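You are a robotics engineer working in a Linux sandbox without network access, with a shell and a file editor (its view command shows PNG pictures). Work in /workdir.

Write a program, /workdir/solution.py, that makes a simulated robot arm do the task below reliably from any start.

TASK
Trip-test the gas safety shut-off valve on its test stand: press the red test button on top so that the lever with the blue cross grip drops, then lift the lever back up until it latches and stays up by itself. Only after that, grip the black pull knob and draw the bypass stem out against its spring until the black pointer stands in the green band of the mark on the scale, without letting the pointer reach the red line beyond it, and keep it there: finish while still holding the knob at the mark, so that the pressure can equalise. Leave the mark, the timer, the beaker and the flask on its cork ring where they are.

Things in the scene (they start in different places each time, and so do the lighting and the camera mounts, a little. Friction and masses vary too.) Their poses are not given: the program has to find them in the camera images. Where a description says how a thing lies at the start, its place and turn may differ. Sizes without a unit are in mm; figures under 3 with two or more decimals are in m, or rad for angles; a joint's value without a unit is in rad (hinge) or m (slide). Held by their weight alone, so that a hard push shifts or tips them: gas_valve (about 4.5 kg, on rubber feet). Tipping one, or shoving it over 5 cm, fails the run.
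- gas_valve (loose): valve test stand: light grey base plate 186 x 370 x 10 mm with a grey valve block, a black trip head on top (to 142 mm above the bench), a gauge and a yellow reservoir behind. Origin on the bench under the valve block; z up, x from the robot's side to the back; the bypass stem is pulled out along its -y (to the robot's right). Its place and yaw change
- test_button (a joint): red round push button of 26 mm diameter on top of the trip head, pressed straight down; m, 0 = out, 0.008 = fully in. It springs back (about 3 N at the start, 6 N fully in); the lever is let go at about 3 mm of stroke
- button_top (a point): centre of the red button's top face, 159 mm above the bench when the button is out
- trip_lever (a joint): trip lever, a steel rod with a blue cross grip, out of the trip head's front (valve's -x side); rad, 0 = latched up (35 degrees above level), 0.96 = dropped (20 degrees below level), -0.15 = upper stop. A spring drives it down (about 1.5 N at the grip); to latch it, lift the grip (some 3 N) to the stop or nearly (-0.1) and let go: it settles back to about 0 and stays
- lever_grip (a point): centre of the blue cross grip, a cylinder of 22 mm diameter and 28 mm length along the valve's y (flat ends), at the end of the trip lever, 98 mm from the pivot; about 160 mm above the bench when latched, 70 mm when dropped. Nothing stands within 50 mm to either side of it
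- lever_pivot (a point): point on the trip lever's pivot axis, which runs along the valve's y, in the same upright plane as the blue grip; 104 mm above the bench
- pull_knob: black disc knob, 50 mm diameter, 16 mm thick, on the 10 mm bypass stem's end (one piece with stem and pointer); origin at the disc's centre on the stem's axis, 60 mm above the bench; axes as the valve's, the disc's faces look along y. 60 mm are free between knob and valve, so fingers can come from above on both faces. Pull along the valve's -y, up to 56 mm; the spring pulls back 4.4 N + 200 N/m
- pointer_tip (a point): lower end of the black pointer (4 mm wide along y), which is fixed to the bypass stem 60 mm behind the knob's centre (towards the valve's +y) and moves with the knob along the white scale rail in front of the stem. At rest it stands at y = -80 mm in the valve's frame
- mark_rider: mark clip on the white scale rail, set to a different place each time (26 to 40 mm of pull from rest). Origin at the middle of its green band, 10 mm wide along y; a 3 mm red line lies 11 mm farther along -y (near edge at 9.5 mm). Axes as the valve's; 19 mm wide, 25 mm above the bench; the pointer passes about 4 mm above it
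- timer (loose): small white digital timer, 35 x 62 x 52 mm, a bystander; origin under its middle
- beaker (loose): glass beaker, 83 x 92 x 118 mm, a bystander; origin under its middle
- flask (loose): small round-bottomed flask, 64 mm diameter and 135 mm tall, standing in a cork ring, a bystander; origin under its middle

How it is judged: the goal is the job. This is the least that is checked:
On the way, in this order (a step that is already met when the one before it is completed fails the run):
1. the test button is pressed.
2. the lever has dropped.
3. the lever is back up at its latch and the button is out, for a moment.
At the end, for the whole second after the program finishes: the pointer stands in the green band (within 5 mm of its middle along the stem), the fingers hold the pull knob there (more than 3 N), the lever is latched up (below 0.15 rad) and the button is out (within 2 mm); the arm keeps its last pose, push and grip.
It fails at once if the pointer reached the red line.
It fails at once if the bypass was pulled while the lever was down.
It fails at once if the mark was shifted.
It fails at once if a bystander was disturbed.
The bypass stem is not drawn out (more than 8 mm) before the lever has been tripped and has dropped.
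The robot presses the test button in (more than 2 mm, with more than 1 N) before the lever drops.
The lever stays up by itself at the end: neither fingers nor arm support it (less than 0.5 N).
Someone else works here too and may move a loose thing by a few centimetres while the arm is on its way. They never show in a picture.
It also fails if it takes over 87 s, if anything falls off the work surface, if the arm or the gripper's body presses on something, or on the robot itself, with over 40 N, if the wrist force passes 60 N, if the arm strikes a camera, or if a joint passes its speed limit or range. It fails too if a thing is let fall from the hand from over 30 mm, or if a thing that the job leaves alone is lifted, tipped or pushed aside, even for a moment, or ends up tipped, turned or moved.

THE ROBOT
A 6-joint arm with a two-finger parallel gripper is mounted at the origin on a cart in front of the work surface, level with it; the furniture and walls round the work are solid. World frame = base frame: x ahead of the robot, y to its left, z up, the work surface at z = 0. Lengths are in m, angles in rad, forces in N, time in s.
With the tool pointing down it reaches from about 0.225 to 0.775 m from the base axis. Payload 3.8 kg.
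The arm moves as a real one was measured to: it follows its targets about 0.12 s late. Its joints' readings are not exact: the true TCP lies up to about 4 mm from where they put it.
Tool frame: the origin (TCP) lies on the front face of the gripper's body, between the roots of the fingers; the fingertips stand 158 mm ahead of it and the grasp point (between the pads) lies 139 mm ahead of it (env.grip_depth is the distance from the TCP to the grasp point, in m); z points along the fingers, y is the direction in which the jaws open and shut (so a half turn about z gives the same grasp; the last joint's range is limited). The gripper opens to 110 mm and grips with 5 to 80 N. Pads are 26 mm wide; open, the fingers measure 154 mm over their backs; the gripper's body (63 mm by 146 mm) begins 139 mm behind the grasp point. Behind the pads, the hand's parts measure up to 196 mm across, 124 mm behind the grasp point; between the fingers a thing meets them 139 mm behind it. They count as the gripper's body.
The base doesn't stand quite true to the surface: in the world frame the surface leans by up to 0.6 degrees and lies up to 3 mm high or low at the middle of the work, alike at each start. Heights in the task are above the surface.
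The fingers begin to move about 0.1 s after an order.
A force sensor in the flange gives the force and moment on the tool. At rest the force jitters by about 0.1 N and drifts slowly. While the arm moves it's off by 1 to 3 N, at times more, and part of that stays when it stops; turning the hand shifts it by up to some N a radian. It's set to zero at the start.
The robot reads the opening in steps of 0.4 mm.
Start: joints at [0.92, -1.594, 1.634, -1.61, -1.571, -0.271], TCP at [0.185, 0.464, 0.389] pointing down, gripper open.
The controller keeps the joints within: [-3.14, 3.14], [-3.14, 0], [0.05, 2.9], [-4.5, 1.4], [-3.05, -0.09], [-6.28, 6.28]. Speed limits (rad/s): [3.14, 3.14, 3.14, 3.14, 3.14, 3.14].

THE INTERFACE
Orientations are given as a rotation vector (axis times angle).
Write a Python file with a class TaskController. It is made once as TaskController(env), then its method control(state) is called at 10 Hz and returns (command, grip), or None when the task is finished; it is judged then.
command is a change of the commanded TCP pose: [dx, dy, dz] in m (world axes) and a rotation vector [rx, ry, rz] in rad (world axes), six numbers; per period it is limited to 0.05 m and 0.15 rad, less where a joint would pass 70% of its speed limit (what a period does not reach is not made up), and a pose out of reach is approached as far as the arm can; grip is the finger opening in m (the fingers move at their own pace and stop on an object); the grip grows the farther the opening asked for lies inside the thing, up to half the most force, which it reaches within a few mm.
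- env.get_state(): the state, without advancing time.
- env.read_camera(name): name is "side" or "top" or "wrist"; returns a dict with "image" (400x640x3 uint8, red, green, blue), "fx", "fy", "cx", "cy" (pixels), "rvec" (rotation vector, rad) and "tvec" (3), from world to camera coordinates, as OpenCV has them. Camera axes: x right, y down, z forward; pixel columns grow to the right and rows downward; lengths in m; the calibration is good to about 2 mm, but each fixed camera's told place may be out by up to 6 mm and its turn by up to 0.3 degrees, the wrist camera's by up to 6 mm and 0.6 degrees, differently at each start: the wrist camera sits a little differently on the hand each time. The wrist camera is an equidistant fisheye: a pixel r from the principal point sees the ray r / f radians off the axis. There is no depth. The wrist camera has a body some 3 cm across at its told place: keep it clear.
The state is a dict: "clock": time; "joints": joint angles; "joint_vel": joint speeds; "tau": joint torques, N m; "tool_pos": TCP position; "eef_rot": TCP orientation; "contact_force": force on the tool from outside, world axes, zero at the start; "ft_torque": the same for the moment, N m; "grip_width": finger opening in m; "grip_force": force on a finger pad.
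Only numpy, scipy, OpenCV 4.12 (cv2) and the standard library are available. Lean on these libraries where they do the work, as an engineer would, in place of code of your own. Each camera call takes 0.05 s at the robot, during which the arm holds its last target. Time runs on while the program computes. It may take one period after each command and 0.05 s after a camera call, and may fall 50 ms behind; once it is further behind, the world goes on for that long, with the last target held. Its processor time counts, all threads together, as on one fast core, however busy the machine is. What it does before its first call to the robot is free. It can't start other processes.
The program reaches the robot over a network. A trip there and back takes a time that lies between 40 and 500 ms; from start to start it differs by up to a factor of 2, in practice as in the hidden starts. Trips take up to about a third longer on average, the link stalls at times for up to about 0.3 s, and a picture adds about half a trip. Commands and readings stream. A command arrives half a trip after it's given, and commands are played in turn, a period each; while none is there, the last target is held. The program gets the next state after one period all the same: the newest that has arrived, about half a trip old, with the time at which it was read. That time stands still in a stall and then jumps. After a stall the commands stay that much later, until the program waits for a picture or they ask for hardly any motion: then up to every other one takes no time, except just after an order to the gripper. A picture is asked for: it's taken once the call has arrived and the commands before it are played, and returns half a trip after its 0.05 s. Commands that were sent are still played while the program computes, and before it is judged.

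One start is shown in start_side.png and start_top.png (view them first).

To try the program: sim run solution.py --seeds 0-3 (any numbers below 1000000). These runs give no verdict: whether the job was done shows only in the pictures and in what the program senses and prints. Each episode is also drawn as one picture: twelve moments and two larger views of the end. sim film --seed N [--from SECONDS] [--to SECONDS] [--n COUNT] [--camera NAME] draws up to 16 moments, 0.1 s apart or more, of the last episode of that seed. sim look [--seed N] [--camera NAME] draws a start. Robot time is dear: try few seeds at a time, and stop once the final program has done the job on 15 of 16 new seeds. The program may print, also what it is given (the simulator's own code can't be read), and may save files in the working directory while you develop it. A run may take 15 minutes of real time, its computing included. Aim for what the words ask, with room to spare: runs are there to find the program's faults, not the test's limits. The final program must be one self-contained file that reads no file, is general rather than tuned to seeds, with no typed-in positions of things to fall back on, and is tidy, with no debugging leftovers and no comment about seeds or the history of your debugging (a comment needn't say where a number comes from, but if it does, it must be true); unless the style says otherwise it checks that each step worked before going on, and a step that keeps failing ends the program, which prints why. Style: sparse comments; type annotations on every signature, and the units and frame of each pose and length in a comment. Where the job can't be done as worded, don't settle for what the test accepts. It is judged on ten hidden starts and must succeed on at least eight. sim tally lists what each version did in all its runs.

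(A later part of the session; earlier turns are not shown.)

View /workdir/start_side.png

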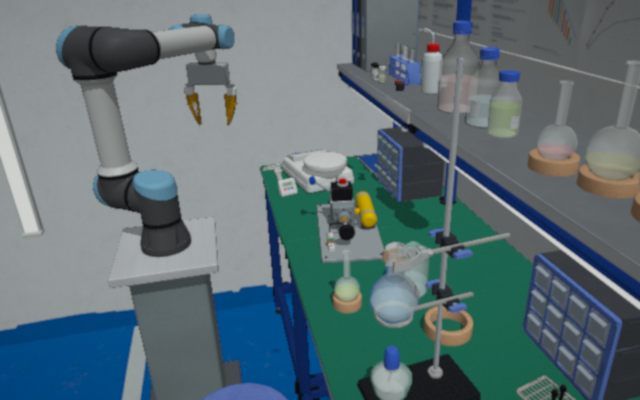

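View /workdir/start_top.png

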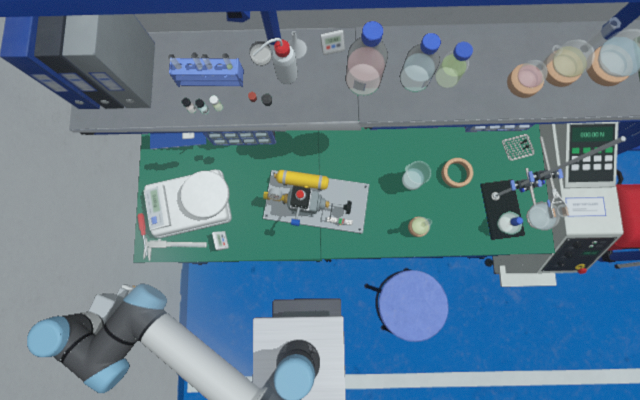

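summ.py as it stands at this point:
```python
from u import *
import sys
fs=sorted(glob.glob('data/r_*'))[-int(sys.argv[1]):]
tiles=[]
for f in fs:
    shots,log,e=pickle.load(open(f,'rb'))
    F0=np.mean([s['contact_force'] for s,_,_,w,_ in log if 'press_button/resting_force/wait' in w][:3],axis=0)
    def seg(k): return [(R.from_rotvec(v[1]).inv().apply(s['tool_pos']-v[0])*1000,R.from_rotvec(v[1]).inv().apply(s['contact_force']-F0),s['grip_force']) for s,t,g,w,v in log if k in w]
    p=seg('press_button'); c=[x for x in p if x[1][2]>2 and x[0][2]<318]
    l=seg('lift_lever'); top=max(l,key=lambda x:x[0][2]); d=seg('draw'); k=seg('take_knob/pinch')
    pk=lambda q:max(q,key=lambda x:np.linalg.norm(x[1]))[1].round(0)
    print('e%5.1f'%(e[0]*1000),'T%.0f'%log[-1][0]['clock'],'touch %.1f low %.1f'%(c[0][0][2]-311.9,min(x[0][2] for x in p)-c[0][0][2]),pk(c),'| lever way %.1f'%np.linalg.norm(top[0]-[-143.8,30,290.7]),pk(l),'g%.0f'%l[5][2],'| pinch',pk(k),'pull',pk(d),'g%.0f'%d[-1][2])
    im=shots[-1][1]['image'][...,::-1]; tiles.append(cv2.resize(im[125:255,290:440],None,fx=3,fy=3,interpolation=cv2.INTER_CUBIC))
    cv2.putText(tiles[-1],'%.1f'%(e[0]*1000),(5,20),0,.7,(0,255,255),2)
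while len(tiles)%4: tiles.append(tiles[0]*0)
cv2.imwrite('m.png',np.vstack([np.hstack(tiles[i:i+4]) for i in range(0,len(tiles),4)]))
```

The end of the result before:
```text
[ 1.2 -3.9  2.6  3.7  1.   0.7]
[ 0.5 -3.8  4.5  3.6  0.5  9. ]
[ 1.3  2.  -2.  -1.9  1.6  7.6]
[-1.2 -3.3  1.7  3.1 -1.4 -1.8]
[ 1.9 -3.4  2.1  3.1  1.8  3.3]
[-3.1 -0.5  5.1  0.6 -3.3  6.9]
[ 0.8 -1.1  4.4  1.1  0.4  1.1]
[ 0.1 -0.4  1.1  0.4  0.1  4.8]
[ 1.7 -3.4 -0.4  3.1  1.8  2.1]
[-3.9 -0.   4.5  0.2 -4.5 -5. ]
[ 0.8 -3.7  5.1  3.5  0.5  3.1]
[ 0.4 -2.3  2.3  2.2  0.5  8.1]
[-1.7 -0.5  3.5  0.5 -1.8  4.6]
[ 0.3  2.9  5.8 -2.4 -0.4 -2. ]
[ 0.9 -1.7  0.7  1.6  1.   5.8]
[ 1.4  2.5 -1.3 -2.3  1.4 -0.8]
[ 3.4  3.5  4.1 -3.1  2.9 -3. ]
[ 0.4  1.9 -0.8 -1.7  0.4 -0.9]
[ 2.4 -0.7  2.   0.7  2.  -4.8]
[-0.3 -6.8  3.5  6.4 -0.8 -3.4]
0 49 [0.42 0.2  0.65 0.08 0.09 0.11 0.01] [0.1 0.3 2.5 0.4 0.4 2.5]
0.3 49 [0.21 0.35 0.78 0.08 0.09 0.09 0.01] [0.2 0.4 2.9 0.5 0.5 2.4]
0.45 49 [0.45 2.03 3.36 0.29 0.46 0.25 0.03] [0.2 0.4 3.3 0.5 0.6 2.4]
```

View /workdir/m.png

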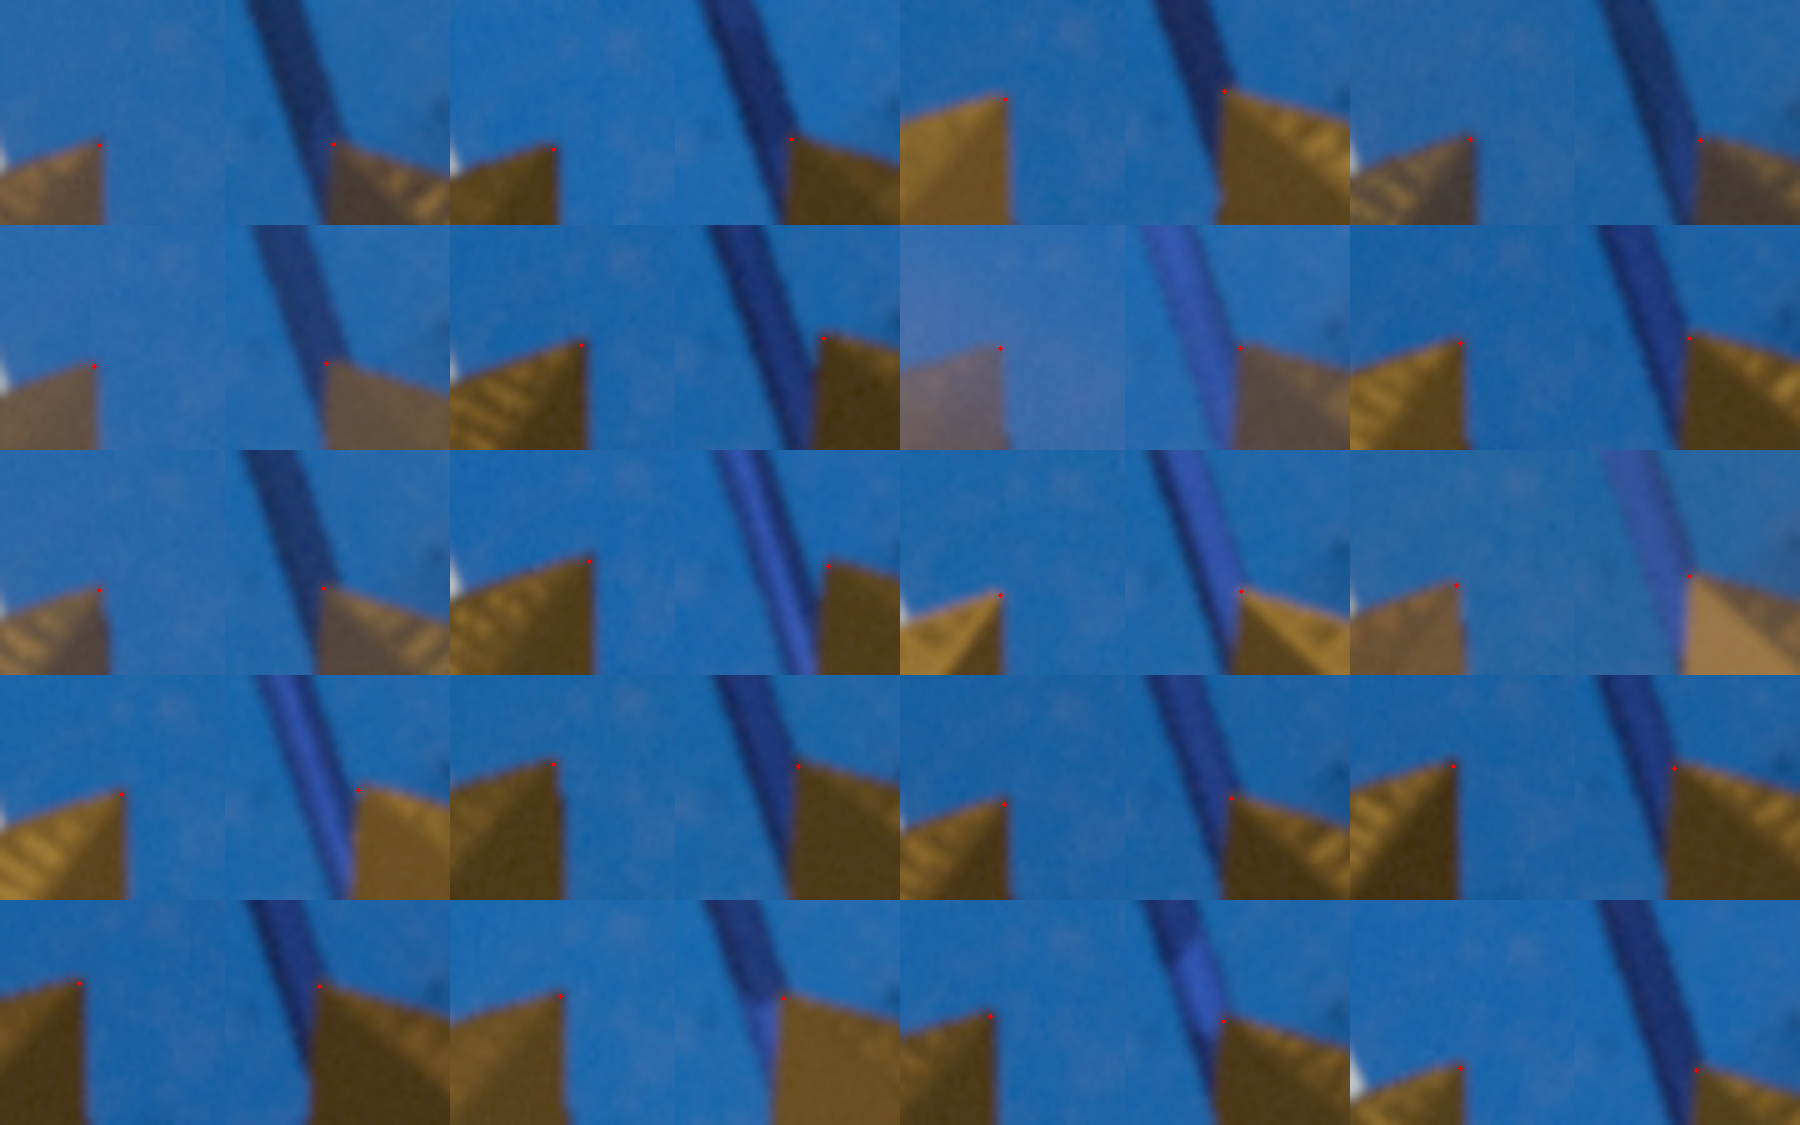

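```bash
cd /workdir; cat solution.py devtail.py > dev.py; cat > inj.py <<'E'

_T2=TaskController
class TaskController(_T2):
    n=0
    def shift(s,x,y,a=0):
        v=s.valve; s.valve=replace(v,origin=v.world(np.array([x,y,0])),turn=Rotation.from_euler('z',a)*v.turn); print('INJECT',x,y)
    def find_valve(s):
        super().find_valve(); s.shift(-.03,.035,.1)
    def survey(s,view):
        yield from super().survey(view); s.n+=1
        if s.n==1: s.shift(.005,-.03)
        if s.n==3: s.shift(.02,.02)
        if s.n==5: s.shift(-.01,.025)
E
cat dev.py inj.py > dev2.py; sim run dev2.py --seeds 111-111; sim run dev.py --seeds 106-106;  sim run dev.py --seeds 110-110; python3 summ.py 3
```

View /workdir/m.png

```text
seed 111: ran (61.34 s, 0.11 s of it while the program computed)
  peaks (forces smoothed over 0.04 s; joint_speed as a share of its limit): {'wrist_N': 18.48, 'joint_speed': 0.49}
  printed:
    INJECT -0.03 0.035
    t=0.0 [521.  -93.7   0. ] [ 0.    0.   10.17] lev 0.000 mark 33.0 trip/survey/survey/move_tips/move/follow
    t=5.3 [ 547.6 -118.9    0.9] [-0.34 -1.49  5.7 ] lev -0.092 mark 37.4 trip/survey/survey/move_tips/move/follow
    INJECT 0.005 -0.03
    t=6.8 [ 556.1 -148.8    1.7] [-0.32 -0.12  5.09] lev -0.020 mark 36.8 trip/press_button/move/follow
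    t=13.1 [ 548.1 -119.4    2. ] [-0.16 -0.05  5.07] lev -0.017 mark 36.6 trip/survey/survey/move_tips/move/follow
    The button was not felt.
    t=14.6 [ 548.4 -119.4    1.8] [-0.32 -0.09  5.  ] lev -0.016 mark 36.8 trip/press_button/move/follow
    INJECT 0.02 0.02
    t=21.2 [566.8 -97.8   1.4] [-0.37 -0.08  4.98] lev 0.947 mark 36.9 latch/take_grip/move/follow
    The grip is not where it was.
    t=26.6 [ 548.7 -119.7    2.2] [-0.39 -0.06  4.92] lev 0.943 mark 36.8 latch/survey/survey/move_tips/move/follow
    t=28.1 [ 548.2 -119.2    1.8] [-0.25  0.    5.04] lev 0.953 mark 37.0 latch/take_grip/move/follow
    t=30.5 [ 548.3 -118.1    1.8] [-0.25  0.    5.04] lev 0.953 mark 37.0 latch/take_grip/move/follow
    INJECT -0.01 0.025
    t=45.0 [536.9 -95.2   0.3] [ 0.07 -0.22  5.19] lev -0.024 mark 35.8 take_knob/move/follow
    The knob is not where it was.
    t=48.5 [ 548.9 -119.     0.6] [ 0.1  -0.17  5.26] lev -0.026 mark 35.9 take_knob/survey/survey/move_tips/move/follow
    t=49.9 [ 548.9 -118.8    0.2] [ 0.2  -0.14  5.28] lev -0.023 mark 35.9 take_knob/move/follow
    t=51.4 [ 548.8 -117.6    0.2] [ 0.2  -0.14  5.28] lev -0.023 mark 35.9 take_knob/move/follow
    Done: the pointer is held 0.1 mm from the band's middle.
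    mount [ 0.4 -2.3  2.3  2.2  0.5  8.1]
seed 111 drawn, picture: /workdir/pics/film_16_111.png
1 run
seed 106: ran (39.39 s)
  peaks (forces smoothed over 0.04 s; joint_speed as a share of its limit): {'wrist_N': 17.06, 'joint_speed': 0.42}
  printed:
    t=0.0 [ 578.2 -175.5    0. ] [ 0.    0.   -0.98] lev 0.000 mark 33.0 trip/survey/move_tips/move/follow
    t=5.7 [ 575.8 -170.7    2. ] [-0.64 -0.02 -0.66] lev -0.011 mark 39.5 trip/press_button/move/follow
    t=11.9 [ 575.9 -170.7    2. ] [-0.59  0.04 -0.66] lev 0.966 mark 39.6 latch/take_grip/move/follow
    t=14.2 [ 575.5 -169.3    2. ] [-0.59  0.04 -0.66] lev 0.966 mark 39.6 latch/take_grip/move/follow
    t=28.4 [ 576.9 -170.2   -0.1] [-0.14 -0.37 -0.55] lev -0.024 mark 38.4 take_knob/move/follow
    t=29.8 [ 576.9 -168.7   -0.1] [-0.14 -0.37 -0.55] lev -0.024 mark 38.4 take_knob/move/follow
    Done: the pointer is held 0.0 mm from the band's middle.
    mount [ 0.8 -1.2  4.4  1.2  0.4 -0.1]
seed 106 drawn, picture: /workdir/pics/film_17_106.png
1 run
seed 110: ran (40.9 s, 0.05 s of it while the program computed)
  peaks (forces smoothed over 0.04 s; joint_speed as a share of its limit): {'wrist_N': 14.83, 'joint_speed': 0.46}
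  printed:
    t=0.0 [ 518.4 -121.     0. ] [ 0.    0.   -0.12] lev 0.000 mark 33.0 trip/survey/move_tips/move/follow
    t=5.4 [ 523.5 -119.1    1.3] [-0.34  0.14  0.45] lev -0.025 mark 28.7 trip/press_button/move/follow
    t=12.3 [ 523.8 -119.1    1. ] [-0.53  0.22  0.3 ] lev 0.966 mark 29.0 latch/take_grip/move/follow
    t=14.7 [ 524.2 -118.4    1. ] [-0.53  0.22  0.3 ] lev 0.966 mark 29.0 latch/take_grip/move/follow
    t=29.4 [ 524.6 -119.1   -0. ] [ 0.04 -0.05  0.57] lev -0.030 mark 27.8 take_knob/move/follow
    t=30.9 [ 524.6 -117.5   -0. ] [ 0.04 -0.05  0.57] lev -0.030 mark 27.8 take_knob/move/follow
    Done: the pointer is held 0.1 mm from the band's middle.
    mount [ 0.8 -3.7  5.1  3.5  0.5  3.1]
seed 110 drawn, picture: /workdir/pics/film_18_110.png
1 run
e  0.4 T59 touch -2.4 low -7.4 [-2.  1.  5.] | lever way 18.0 [-5. -4. -9.] g13 | pinch [ 1. -4. -1.] pull [-9. 12. 11.] g17
e  0.8 T38 touch -1.8 low -6.2 [-1. -0.  5.] | lever way 17.7 [-4. -5. -9.] g13 | pinch [ 0. -2. -1.] pull [-8. 12.  9.] g17
e  0.8 T39 touch -2.3 low -6.2 [-2.  0.  5.] | lever way 17.7 [-5. -3. -8.] g13 | pinch [-1.  0.  0.] pull [-7. 10.  8.] g16
```

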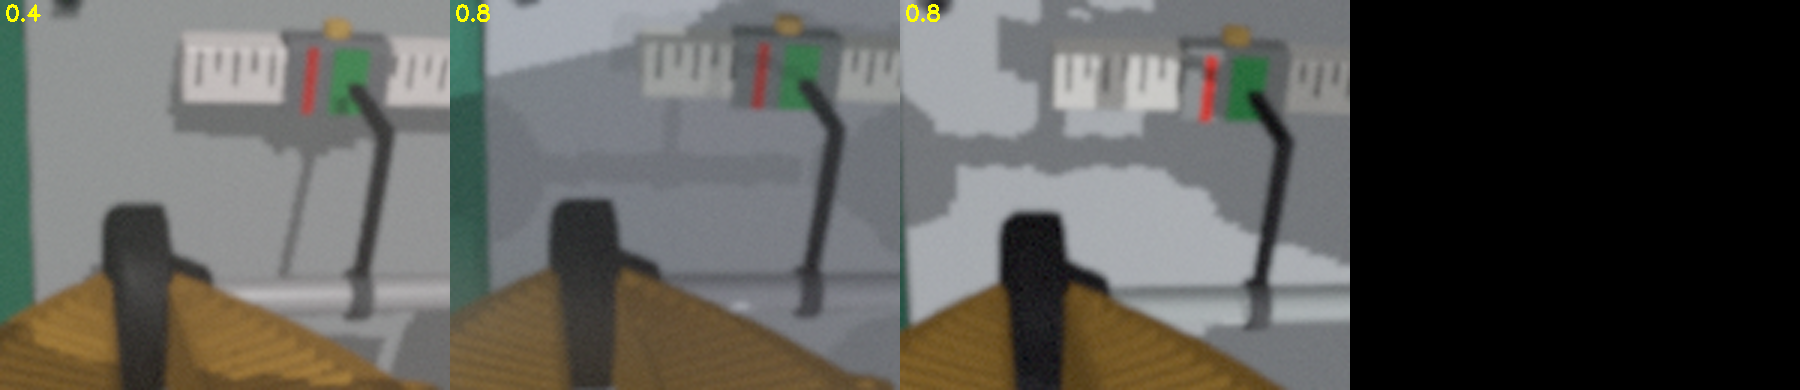

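```bash
cd /workdir; sed -i 's/ARRIVED = 0.0012  # m;.*/ARRIVED = 0.0012  # m; allows for the arm giving way under a light load/' solution.py; awk 'length>100{print FILENAME":"FNR": "length}' solution.py; sed -n '268,400p' solution.py; sim run solution.py --seeds 2000-2007
```

```text
solution.py:418: 101
solution.py:448: 102
solution.py:569: 101
    profile = cv2.blur(strip.mean(axis=0)[None], (9, 1))[0]
    darkest = int(profile.argmin())
    flank = round(0.005 / step)
    if not flank <= darkest < len(pulls) - flank:
        return None
    window = slice(darkest - flank, darkest + flank + 1)
    background = min(profile[window][0], profile[window][-1])
    if profile[darkest] > 0.85 * background:
        return None
    weights = np.clip((background + profile[darkest]) / 2 - profile[window], 0, None)
    return float(np.average(pulls[window], weights=weights))


def read_mark(picture: Picture, valve: Valve) -> float | None:
    """The pull (m) at the band's middle, from the red line, which the pointer never hides."""
    colour, area, _ = LINE_LOOK
    line = valve.world(MARK_ZERO - (valve.mark + RED_LINE_OFFSET) * Y)
    pixel = picture.blob_near(colour, line, area, 0.005)
    if pixel is None:
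        return None
    return MARK_ZERO[1] - valve.local(picture.at_height(pixel, line[2]))[1] - RED_LINE_OFFSET


class TaskController:
    def __init__(self, env: Any) -> None:
        self.env = env
        self.state = env.get_state()
        self.target = np.array(self.state["tool_pos"])  # commanded TCP: world, m
        self.target_turn = Rotation.from_rotvec(self.state["eef_rot"])  # tool to world
        self.opening = float(self.state["grip_width"])  # commanded, m
        self.mount_error = np.zeros(6)
        self.valve: Valve
        self.steps = self.job()

    def control(self, state: dict[str, Any]) -> Command | None:
        self.state = state
        try:
            return next(self.steps, None)
        except StepFailed as reason:
            print(f"Stopped: {reason}.")
            return None

    # The job

    def job(self) -> Steps:
        self.mount_error = calibrate_wrist(self.env.read_camera("wrist"), self.state)
        self.find_valve()
        yield from self.trip()
        yield from self.latch()
        yield from self.take_knob()
        yield from self.draw_to_mark()

    def find_valve(self) -> None:
        for _ in range(TRIES):
            valve = valve_from_above(Picture(self.env.read_camera("top"), False, np.zeros(6)))
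            if valve is not None:
                self.valve = valve
                return
        raise StepFailed("the top camera does not show the valve")

    def trip(self) -> Steps:
        self.opening = 0.0
        yield from self.survey(VIEW_BY_BUTTON)
        for stroke in (0.007, 0.008, 0.009):
            pressed = yield from self.press_button(stroke)
            yield from self.survey(VIEW_BY_BUTTON)
            if self.valve.lever > LEVER_DROPPED - 0.2:
                return
            print("The lever stayed up." if pressed else "The button was not felt.")
        raise StepFailed("the lever does not drop")

    def press_button(self, stroke: float) -> Steps:
        """Feel for the button and press it in by stroke (m); gives whether it was felt."""
        # Leaning, the shut fingers touch with the corner of their tips on the robot's side.
        corner = np.array([-PAD_HALF_WIDTH, 0.0, FINGER_LENGTH])
        touch = self.tcp_for(BUTTON_TOP - 0.003 * X, corner)
        yield from self.move(touch + 0.025 * Z)
        yield from self.move(touch + 0.007 * Z)
        rest = yield from self.resting_force()
        felt = yield from self.creep(lambda way: touch + (0.007 - way) * Z, 0.014, 0.003,
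                                     lambda: (self.state["contact_force"] - rest)[2] > 2.0)
        if felt is not None:
            yield from self.move(np.append(touch[:2], felt[2] - stroke), speed=0.02)
            yield from self.settle()
        yield from self.move(touch + 0.030 * Z)
        return felt is not None

    def latch(self) -> Steps:
        for _ in range(TRIES):
            held = yield from self.take_grip()
            if held:
                yield from self.lift_lever()
            yield from self.set_opening(0.060)
            yield from self.rise_to(VIEW_BY_BUTTON[2])
            if held:
                yield from self.move_tips(np.append(VIEW_BY_KNOB[:2], VIEW_BY_BUTTON[2]))
                yield from self.survey(VIEW_BY_KNOB)
                if self.valve.lever < 0.15:
                    return
                print("The lever did not latch.")
                yield from self.rise_to(VIEW_BY_BUTTON[2])
            self.opening = 0.0
            yield from self.survey(VIEW_BY_BUTTON)
        raise StepFailed("the lever does not latch")

    def take_grip(self) -> Steps:
        """Pinch the blue grip by its flat ends; gives whether it is held."""
        grip = grip_centre(LEVER_DROPPED)
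        pads = self.env.grip_depth * Z
        self.opening = 0.070
        above = self.tcp_for(grip, pads + 0.045 * Z)
        yield from self.move(np.append(above[:2], self.target[2] - 0.020))
        yield from self.move(above)
        picture = yield from self.look()
        expected = self.valve.world(grip)
        colour, area, _ = GRIP_LOOK
        pixel = picture.blob_near(colour, expected, area, 0.007)
        if pixel is None:
            print("The grip is not where it was.")
            return False
        shift = picture.at_height(pixel, expected[2]) - expected
        self.valve = replace(self.valve, origin=self.valve.origin + shift)
        yield from self.move(self.tcp_for(grip, pads), speed=0.08)
        return (yield from self.pinch(GRIP_LENGTH, 0.0018))

    def lift_lever(self) -> Steps:
        """Carry the grip round its arc to the upper stop, letting it swivel between the pads."""
        def tcp_at(lever: float) -> np.ndarray:
            """The TCP (world, m) that holds the lever at an angle (rad)."""
            sag = GRIP_SAG * (LEVER_DROPPED - lever) / (LEVER_DROPPED - LEVER_STOP)
            return self.tcp_for(grip_centre(lever) + sag * Z, self.env.grip_depth * Z)

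        swing = LEVER_LATCHES - LEVER_DROPPED
seed 2000: ran (39.08 s)
  peaks (forces smoothed over 0.04 s; joint_speed as a share of its limit): {'wrist_N': 17.21, 'joint_speed': 0.45}
  printed:
    Done: the pointer is held 0.1 mm from the band's middle.
seed 2001: ran (41.56 s)
  peaks (forces smoothed over 0.04 s; joint_speed as a share of its limit): {'wrist_N': 16.22, 'joint_speed': 0.48}
  printed:
    Done: the pointer is held 0.0 mm from the band's middle.
seed 2002: ran (36.4 s)
  peaks (forces smoothed over 0.04 s; joint_speed as a share of its limit): {'wrist_N': 15.33, 'joint_speed': 0.46}
  printed:
    Done: the pointer is held 0.0 mm from the band's middle.
seed 2003: ran (36.57 s)
  peaks (forces smoothed over 0.04 s; joint_speed as a share of its limit): {'wrist_N': 18.21, 'joint_speed': 0.49}
  printed:
    Done: the pointer is held 0.1 mm from the band's middle.
seed 2004: ran (38.09 s)
  peaks (forces smoothed over 0.04 s; joint_speed as a share of its limit): {'wrist_N': 16.0, 'joint_speed': 0.46}
  printed:
    Done: the pointer is held 0.0 mm from the band's middle.
seed 2005: ran (38.84 s)
  peaks (forces smoothed over 0.04 s; joint_speed as a share of its limit): {'wrist_N': 14.36, 'joint_speed': 0.46}
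  printed:
    Done: the pointer is held 0.0 mm from the band's middle.
seed 2006: ran (36.97 s)
  peaks (forces smoothed over 0.04 s; joint_speed as a share of its limit): {'wrist_N': 13.26, 'joint_speed': 0.44}
  printed:
    Done: the pointer is held 0.1 mm from the band's middle.
seed 2007: ran (36.29 s)
  peaks (forces smoothed over 0.04 s; joint_speed as a share of its limit): {'wrist_N': 16.0, 'joint_speed': 0.48}
  printed:
    Done: the pointer is held 0.1 mm from the band's middle.
seed 2000 drawn, picture: /workdir/pics/film_26_2000.png
seed 2001 drawn, picture: /workdir/pics/film_26_2001.png
seed 2002 drawn, picture: /workdir/pics/film_26_2002.png
seed 2003 drawn, picture: /workdir/pics/film_26_2003.png
seed 2004 drawn, picture: /workdir/pics/film_26_2004.png
seed 2005 drawn, picture: /workdir/pics/film_26_2005.png
seed 2006 drawn, picture: /workdir/pics/film_26_2006.png
seed 2007 drawn, picture: /workdir/pics/film_26_2007.png
8 run
```

```bash
cd /workdir; sim run solution.py --seeds 2008-2015 | grep -v drawn; python3 -c "
import cv2,numpy as np,glob
fs=sorted(glob.glob('pics/film_*_20??.png'),key=lambda f:f[-8:]); I=[cv2.imread(f) for f in fs]
T=[cv2.resize(i[790:930,240:520],None,fx=1.7,fy=1.7,interpolation=cv2.INTER_CUBIC) for i in I]
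cv2.imwrite('m.png',np.vstack([np.hstack(T[i:i+4]) for i in range(0,16,4)]))
T=[cv2.resize(i[735:965,720:1120],None,fx=1.15,fy=1.15) for i in I]
cv2.imwrite('w.png',np.vstack([np.hstack(T[i:i+4]) for i in range(0,16,4)]))"; sim tally
```

View /workdir/m.png

View /workdir/pics/film_26_2001.png

```text
seed 2008: ran (37.86 s)
  peaks (forces smoothed over 0.04 s; joint_speed as a share of its limit): {'wrist_N': 14.45, 'joint_speed': 0.4}
  printed:
    Done: the pointer is held 0.0 mm from the band's middle.
seed 2009: ran (41.06 s)
  peaks (forces smoothed over 0.04 s; joint_speed as a share of its limit): {'wrist_N': 15.74, 'joint_speed': 0.46}
  printed:
    Done: the pointer is held 0.2 mm from the band's middle.
seed 2010: ran (37.55 s)
  peaks (forces smoothed over 0.04 s; joint_speed as a share of its limit): {'wrist_N': 16.44, 'joint_speed': 0.45}
  printed:
    Done: the pointer is held 0.0 mm from the band's middle.
seed 2011: ran (41.03 s)
  peaks (forces smoothed over 0.04 s; joint_speed as a share of its limit): {'wrist_N': 17.0, 'joint_speed': 0.45}
  printed:
    Done: the pointer is held 0.2 mm from the band's middle.
seed 2012: ran (38.63 s)
  peaks (forces smoothed over 0.04 s; joint_speed as a share of its limit): {'wrist_N': 15.78, 'joint_speed': 0.44}
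  printed:
    Done: the pointer is held 0.1 mm from the band's middle.
seed 2013: ran (36.28 s)
  peaks (forces smoothed over 0.04 s; joint_speed as a share of its limit): {'wrist_N': 18.53, 'joint_speed': 0.49}
  printed:
    Done: the pointer is held 0.1 mm from the band's middle.
seed 2014: ran (37.33 s)
  peaks (forces smoothed over 0.04 s; joint_speed as a share of its limit): {'wrist_N': 17.25, 'joint_speed': 0.44}
  printed:
    Done: the pointer is held 0.1 mm from the band's middle.
seed 2015: ran (37.51 s)
  peaks (forces smoothed over 0.04 s; joint_speed as a share of its limit): {'wrist_N': 14.04, 'joint_speed': 0.45}
  printed:
    Done: the pointer is held 0.1 mm from the band's middle.
8 run
version 1, probe.py: 2 runs, on seeds 0-1; peak wrist force 0 N, highest fall 0 mm, largest shift of a thing to be left alone 0 mm
version 2, survey.py: 1 runs, on seeds 0; peak wrist force 0 N, highest fall 0 mm, largest shift of a thing to be left alone 0 mm
version 3, survey2.py: 1 runs, on seeds 0; peak wrist force 2 N, highest fall 0 mm, largest shift of a thing to be left alone 0 mm
version 4, dev.py: 1 runs, on seeds 1; peak wrist force 20 N, highest fall 0 mm, largest shift of a thing to be left alone 0 mm
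version 5, dev.py: 4 runs, on seeds 2-5; peak wrist force 16 N, highest fall 0 mm, largest shift of a thing to be left alone 0 mm
version 6, dev.py: 6 runs, on seeds 6-11; peak wrist force 18 N, highest fall 0 mm, largest shift of a thing to be left alone 0 mm
version 7, dev2.py: 1 runs, on seeds 111; peak wrist force 18 N, highest fall 0 mm, largest shift of a thing to be left alone 0 mm
version 8, dev.py: 2 runs, on seeds 106,110; peak wrist force 17 N, highest fall 0 mm, largest shift of a thing to be left alone 0 mm
version 9, solution.py as it stands: 16 runs, on seeds 2000-2015; peak wrist force 18 N, highest fall 0 mm, largest shift of a thing to be left alone 0 mm
```

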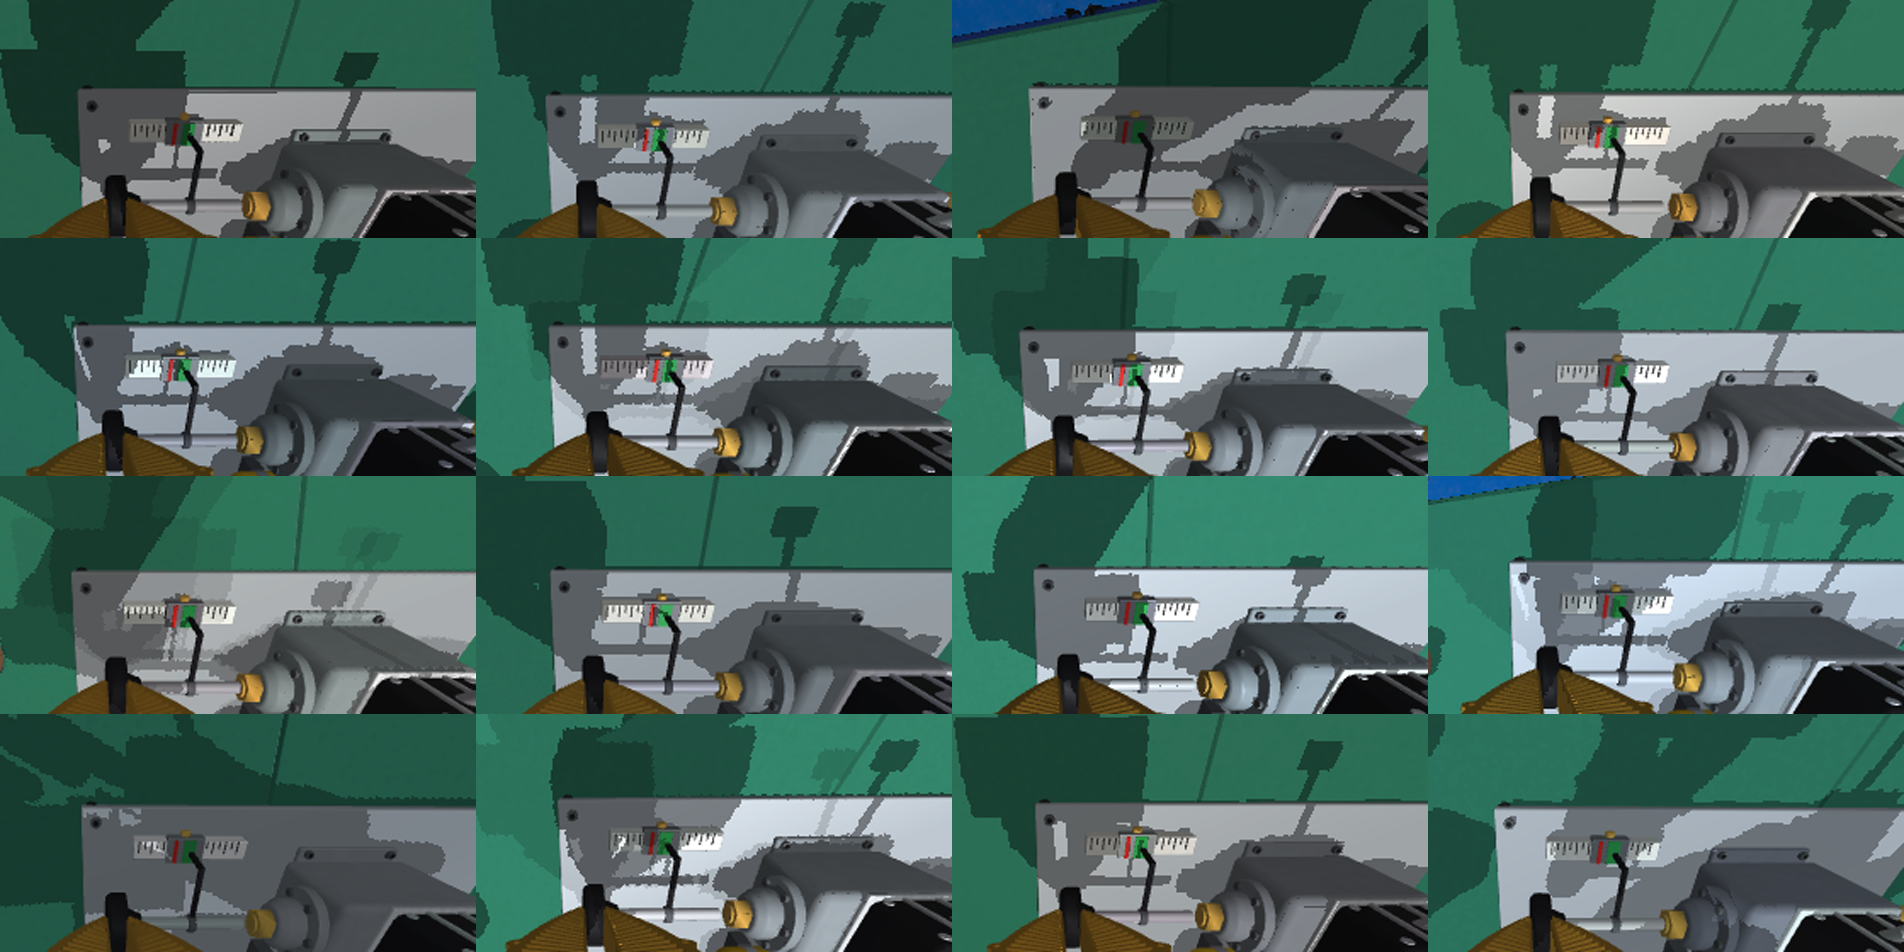

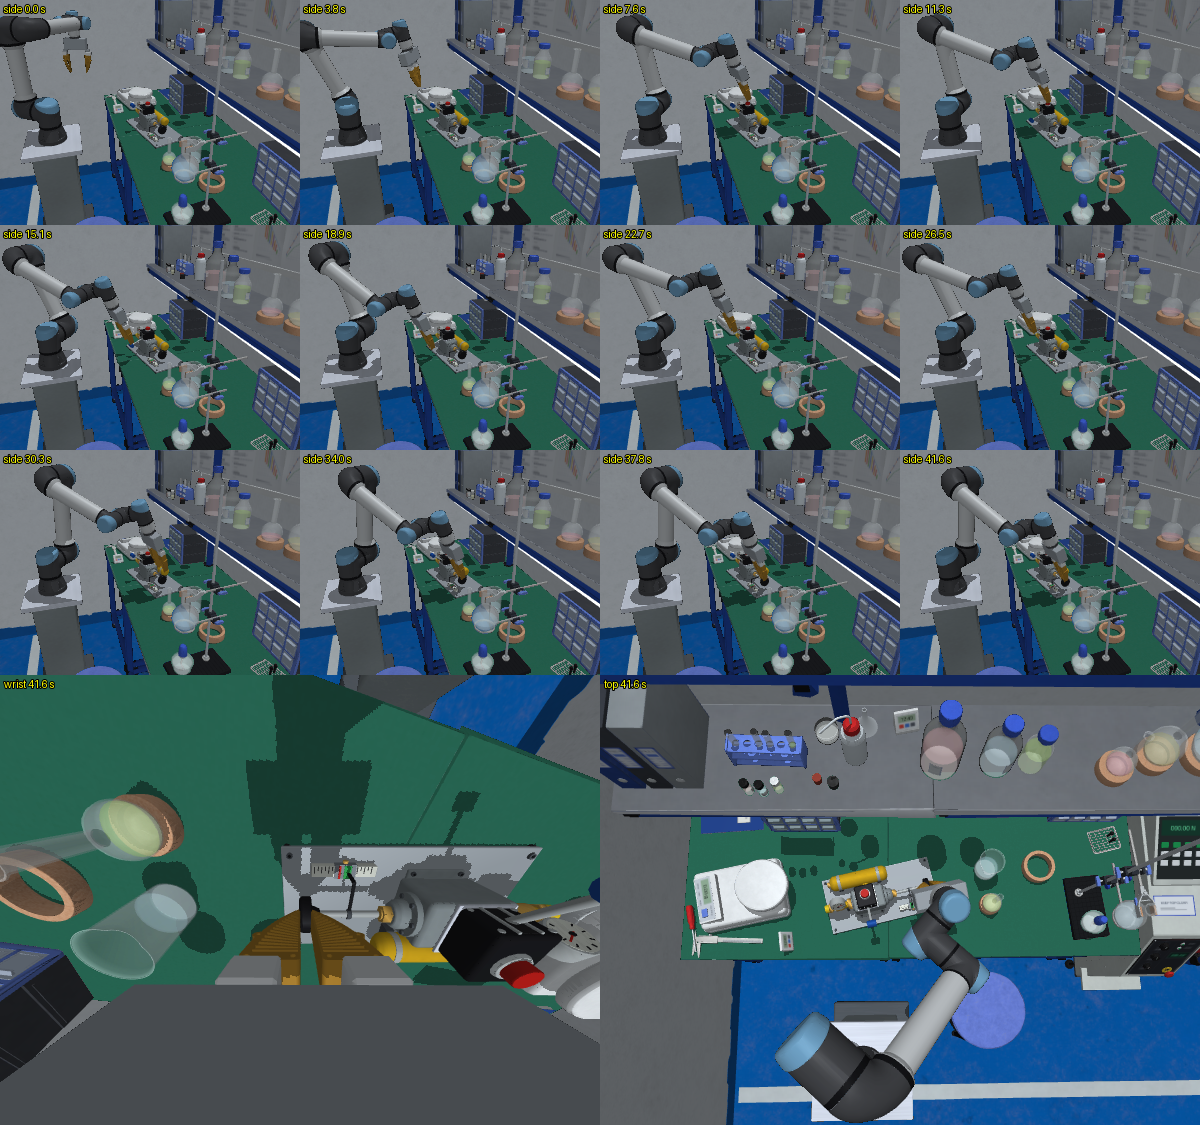

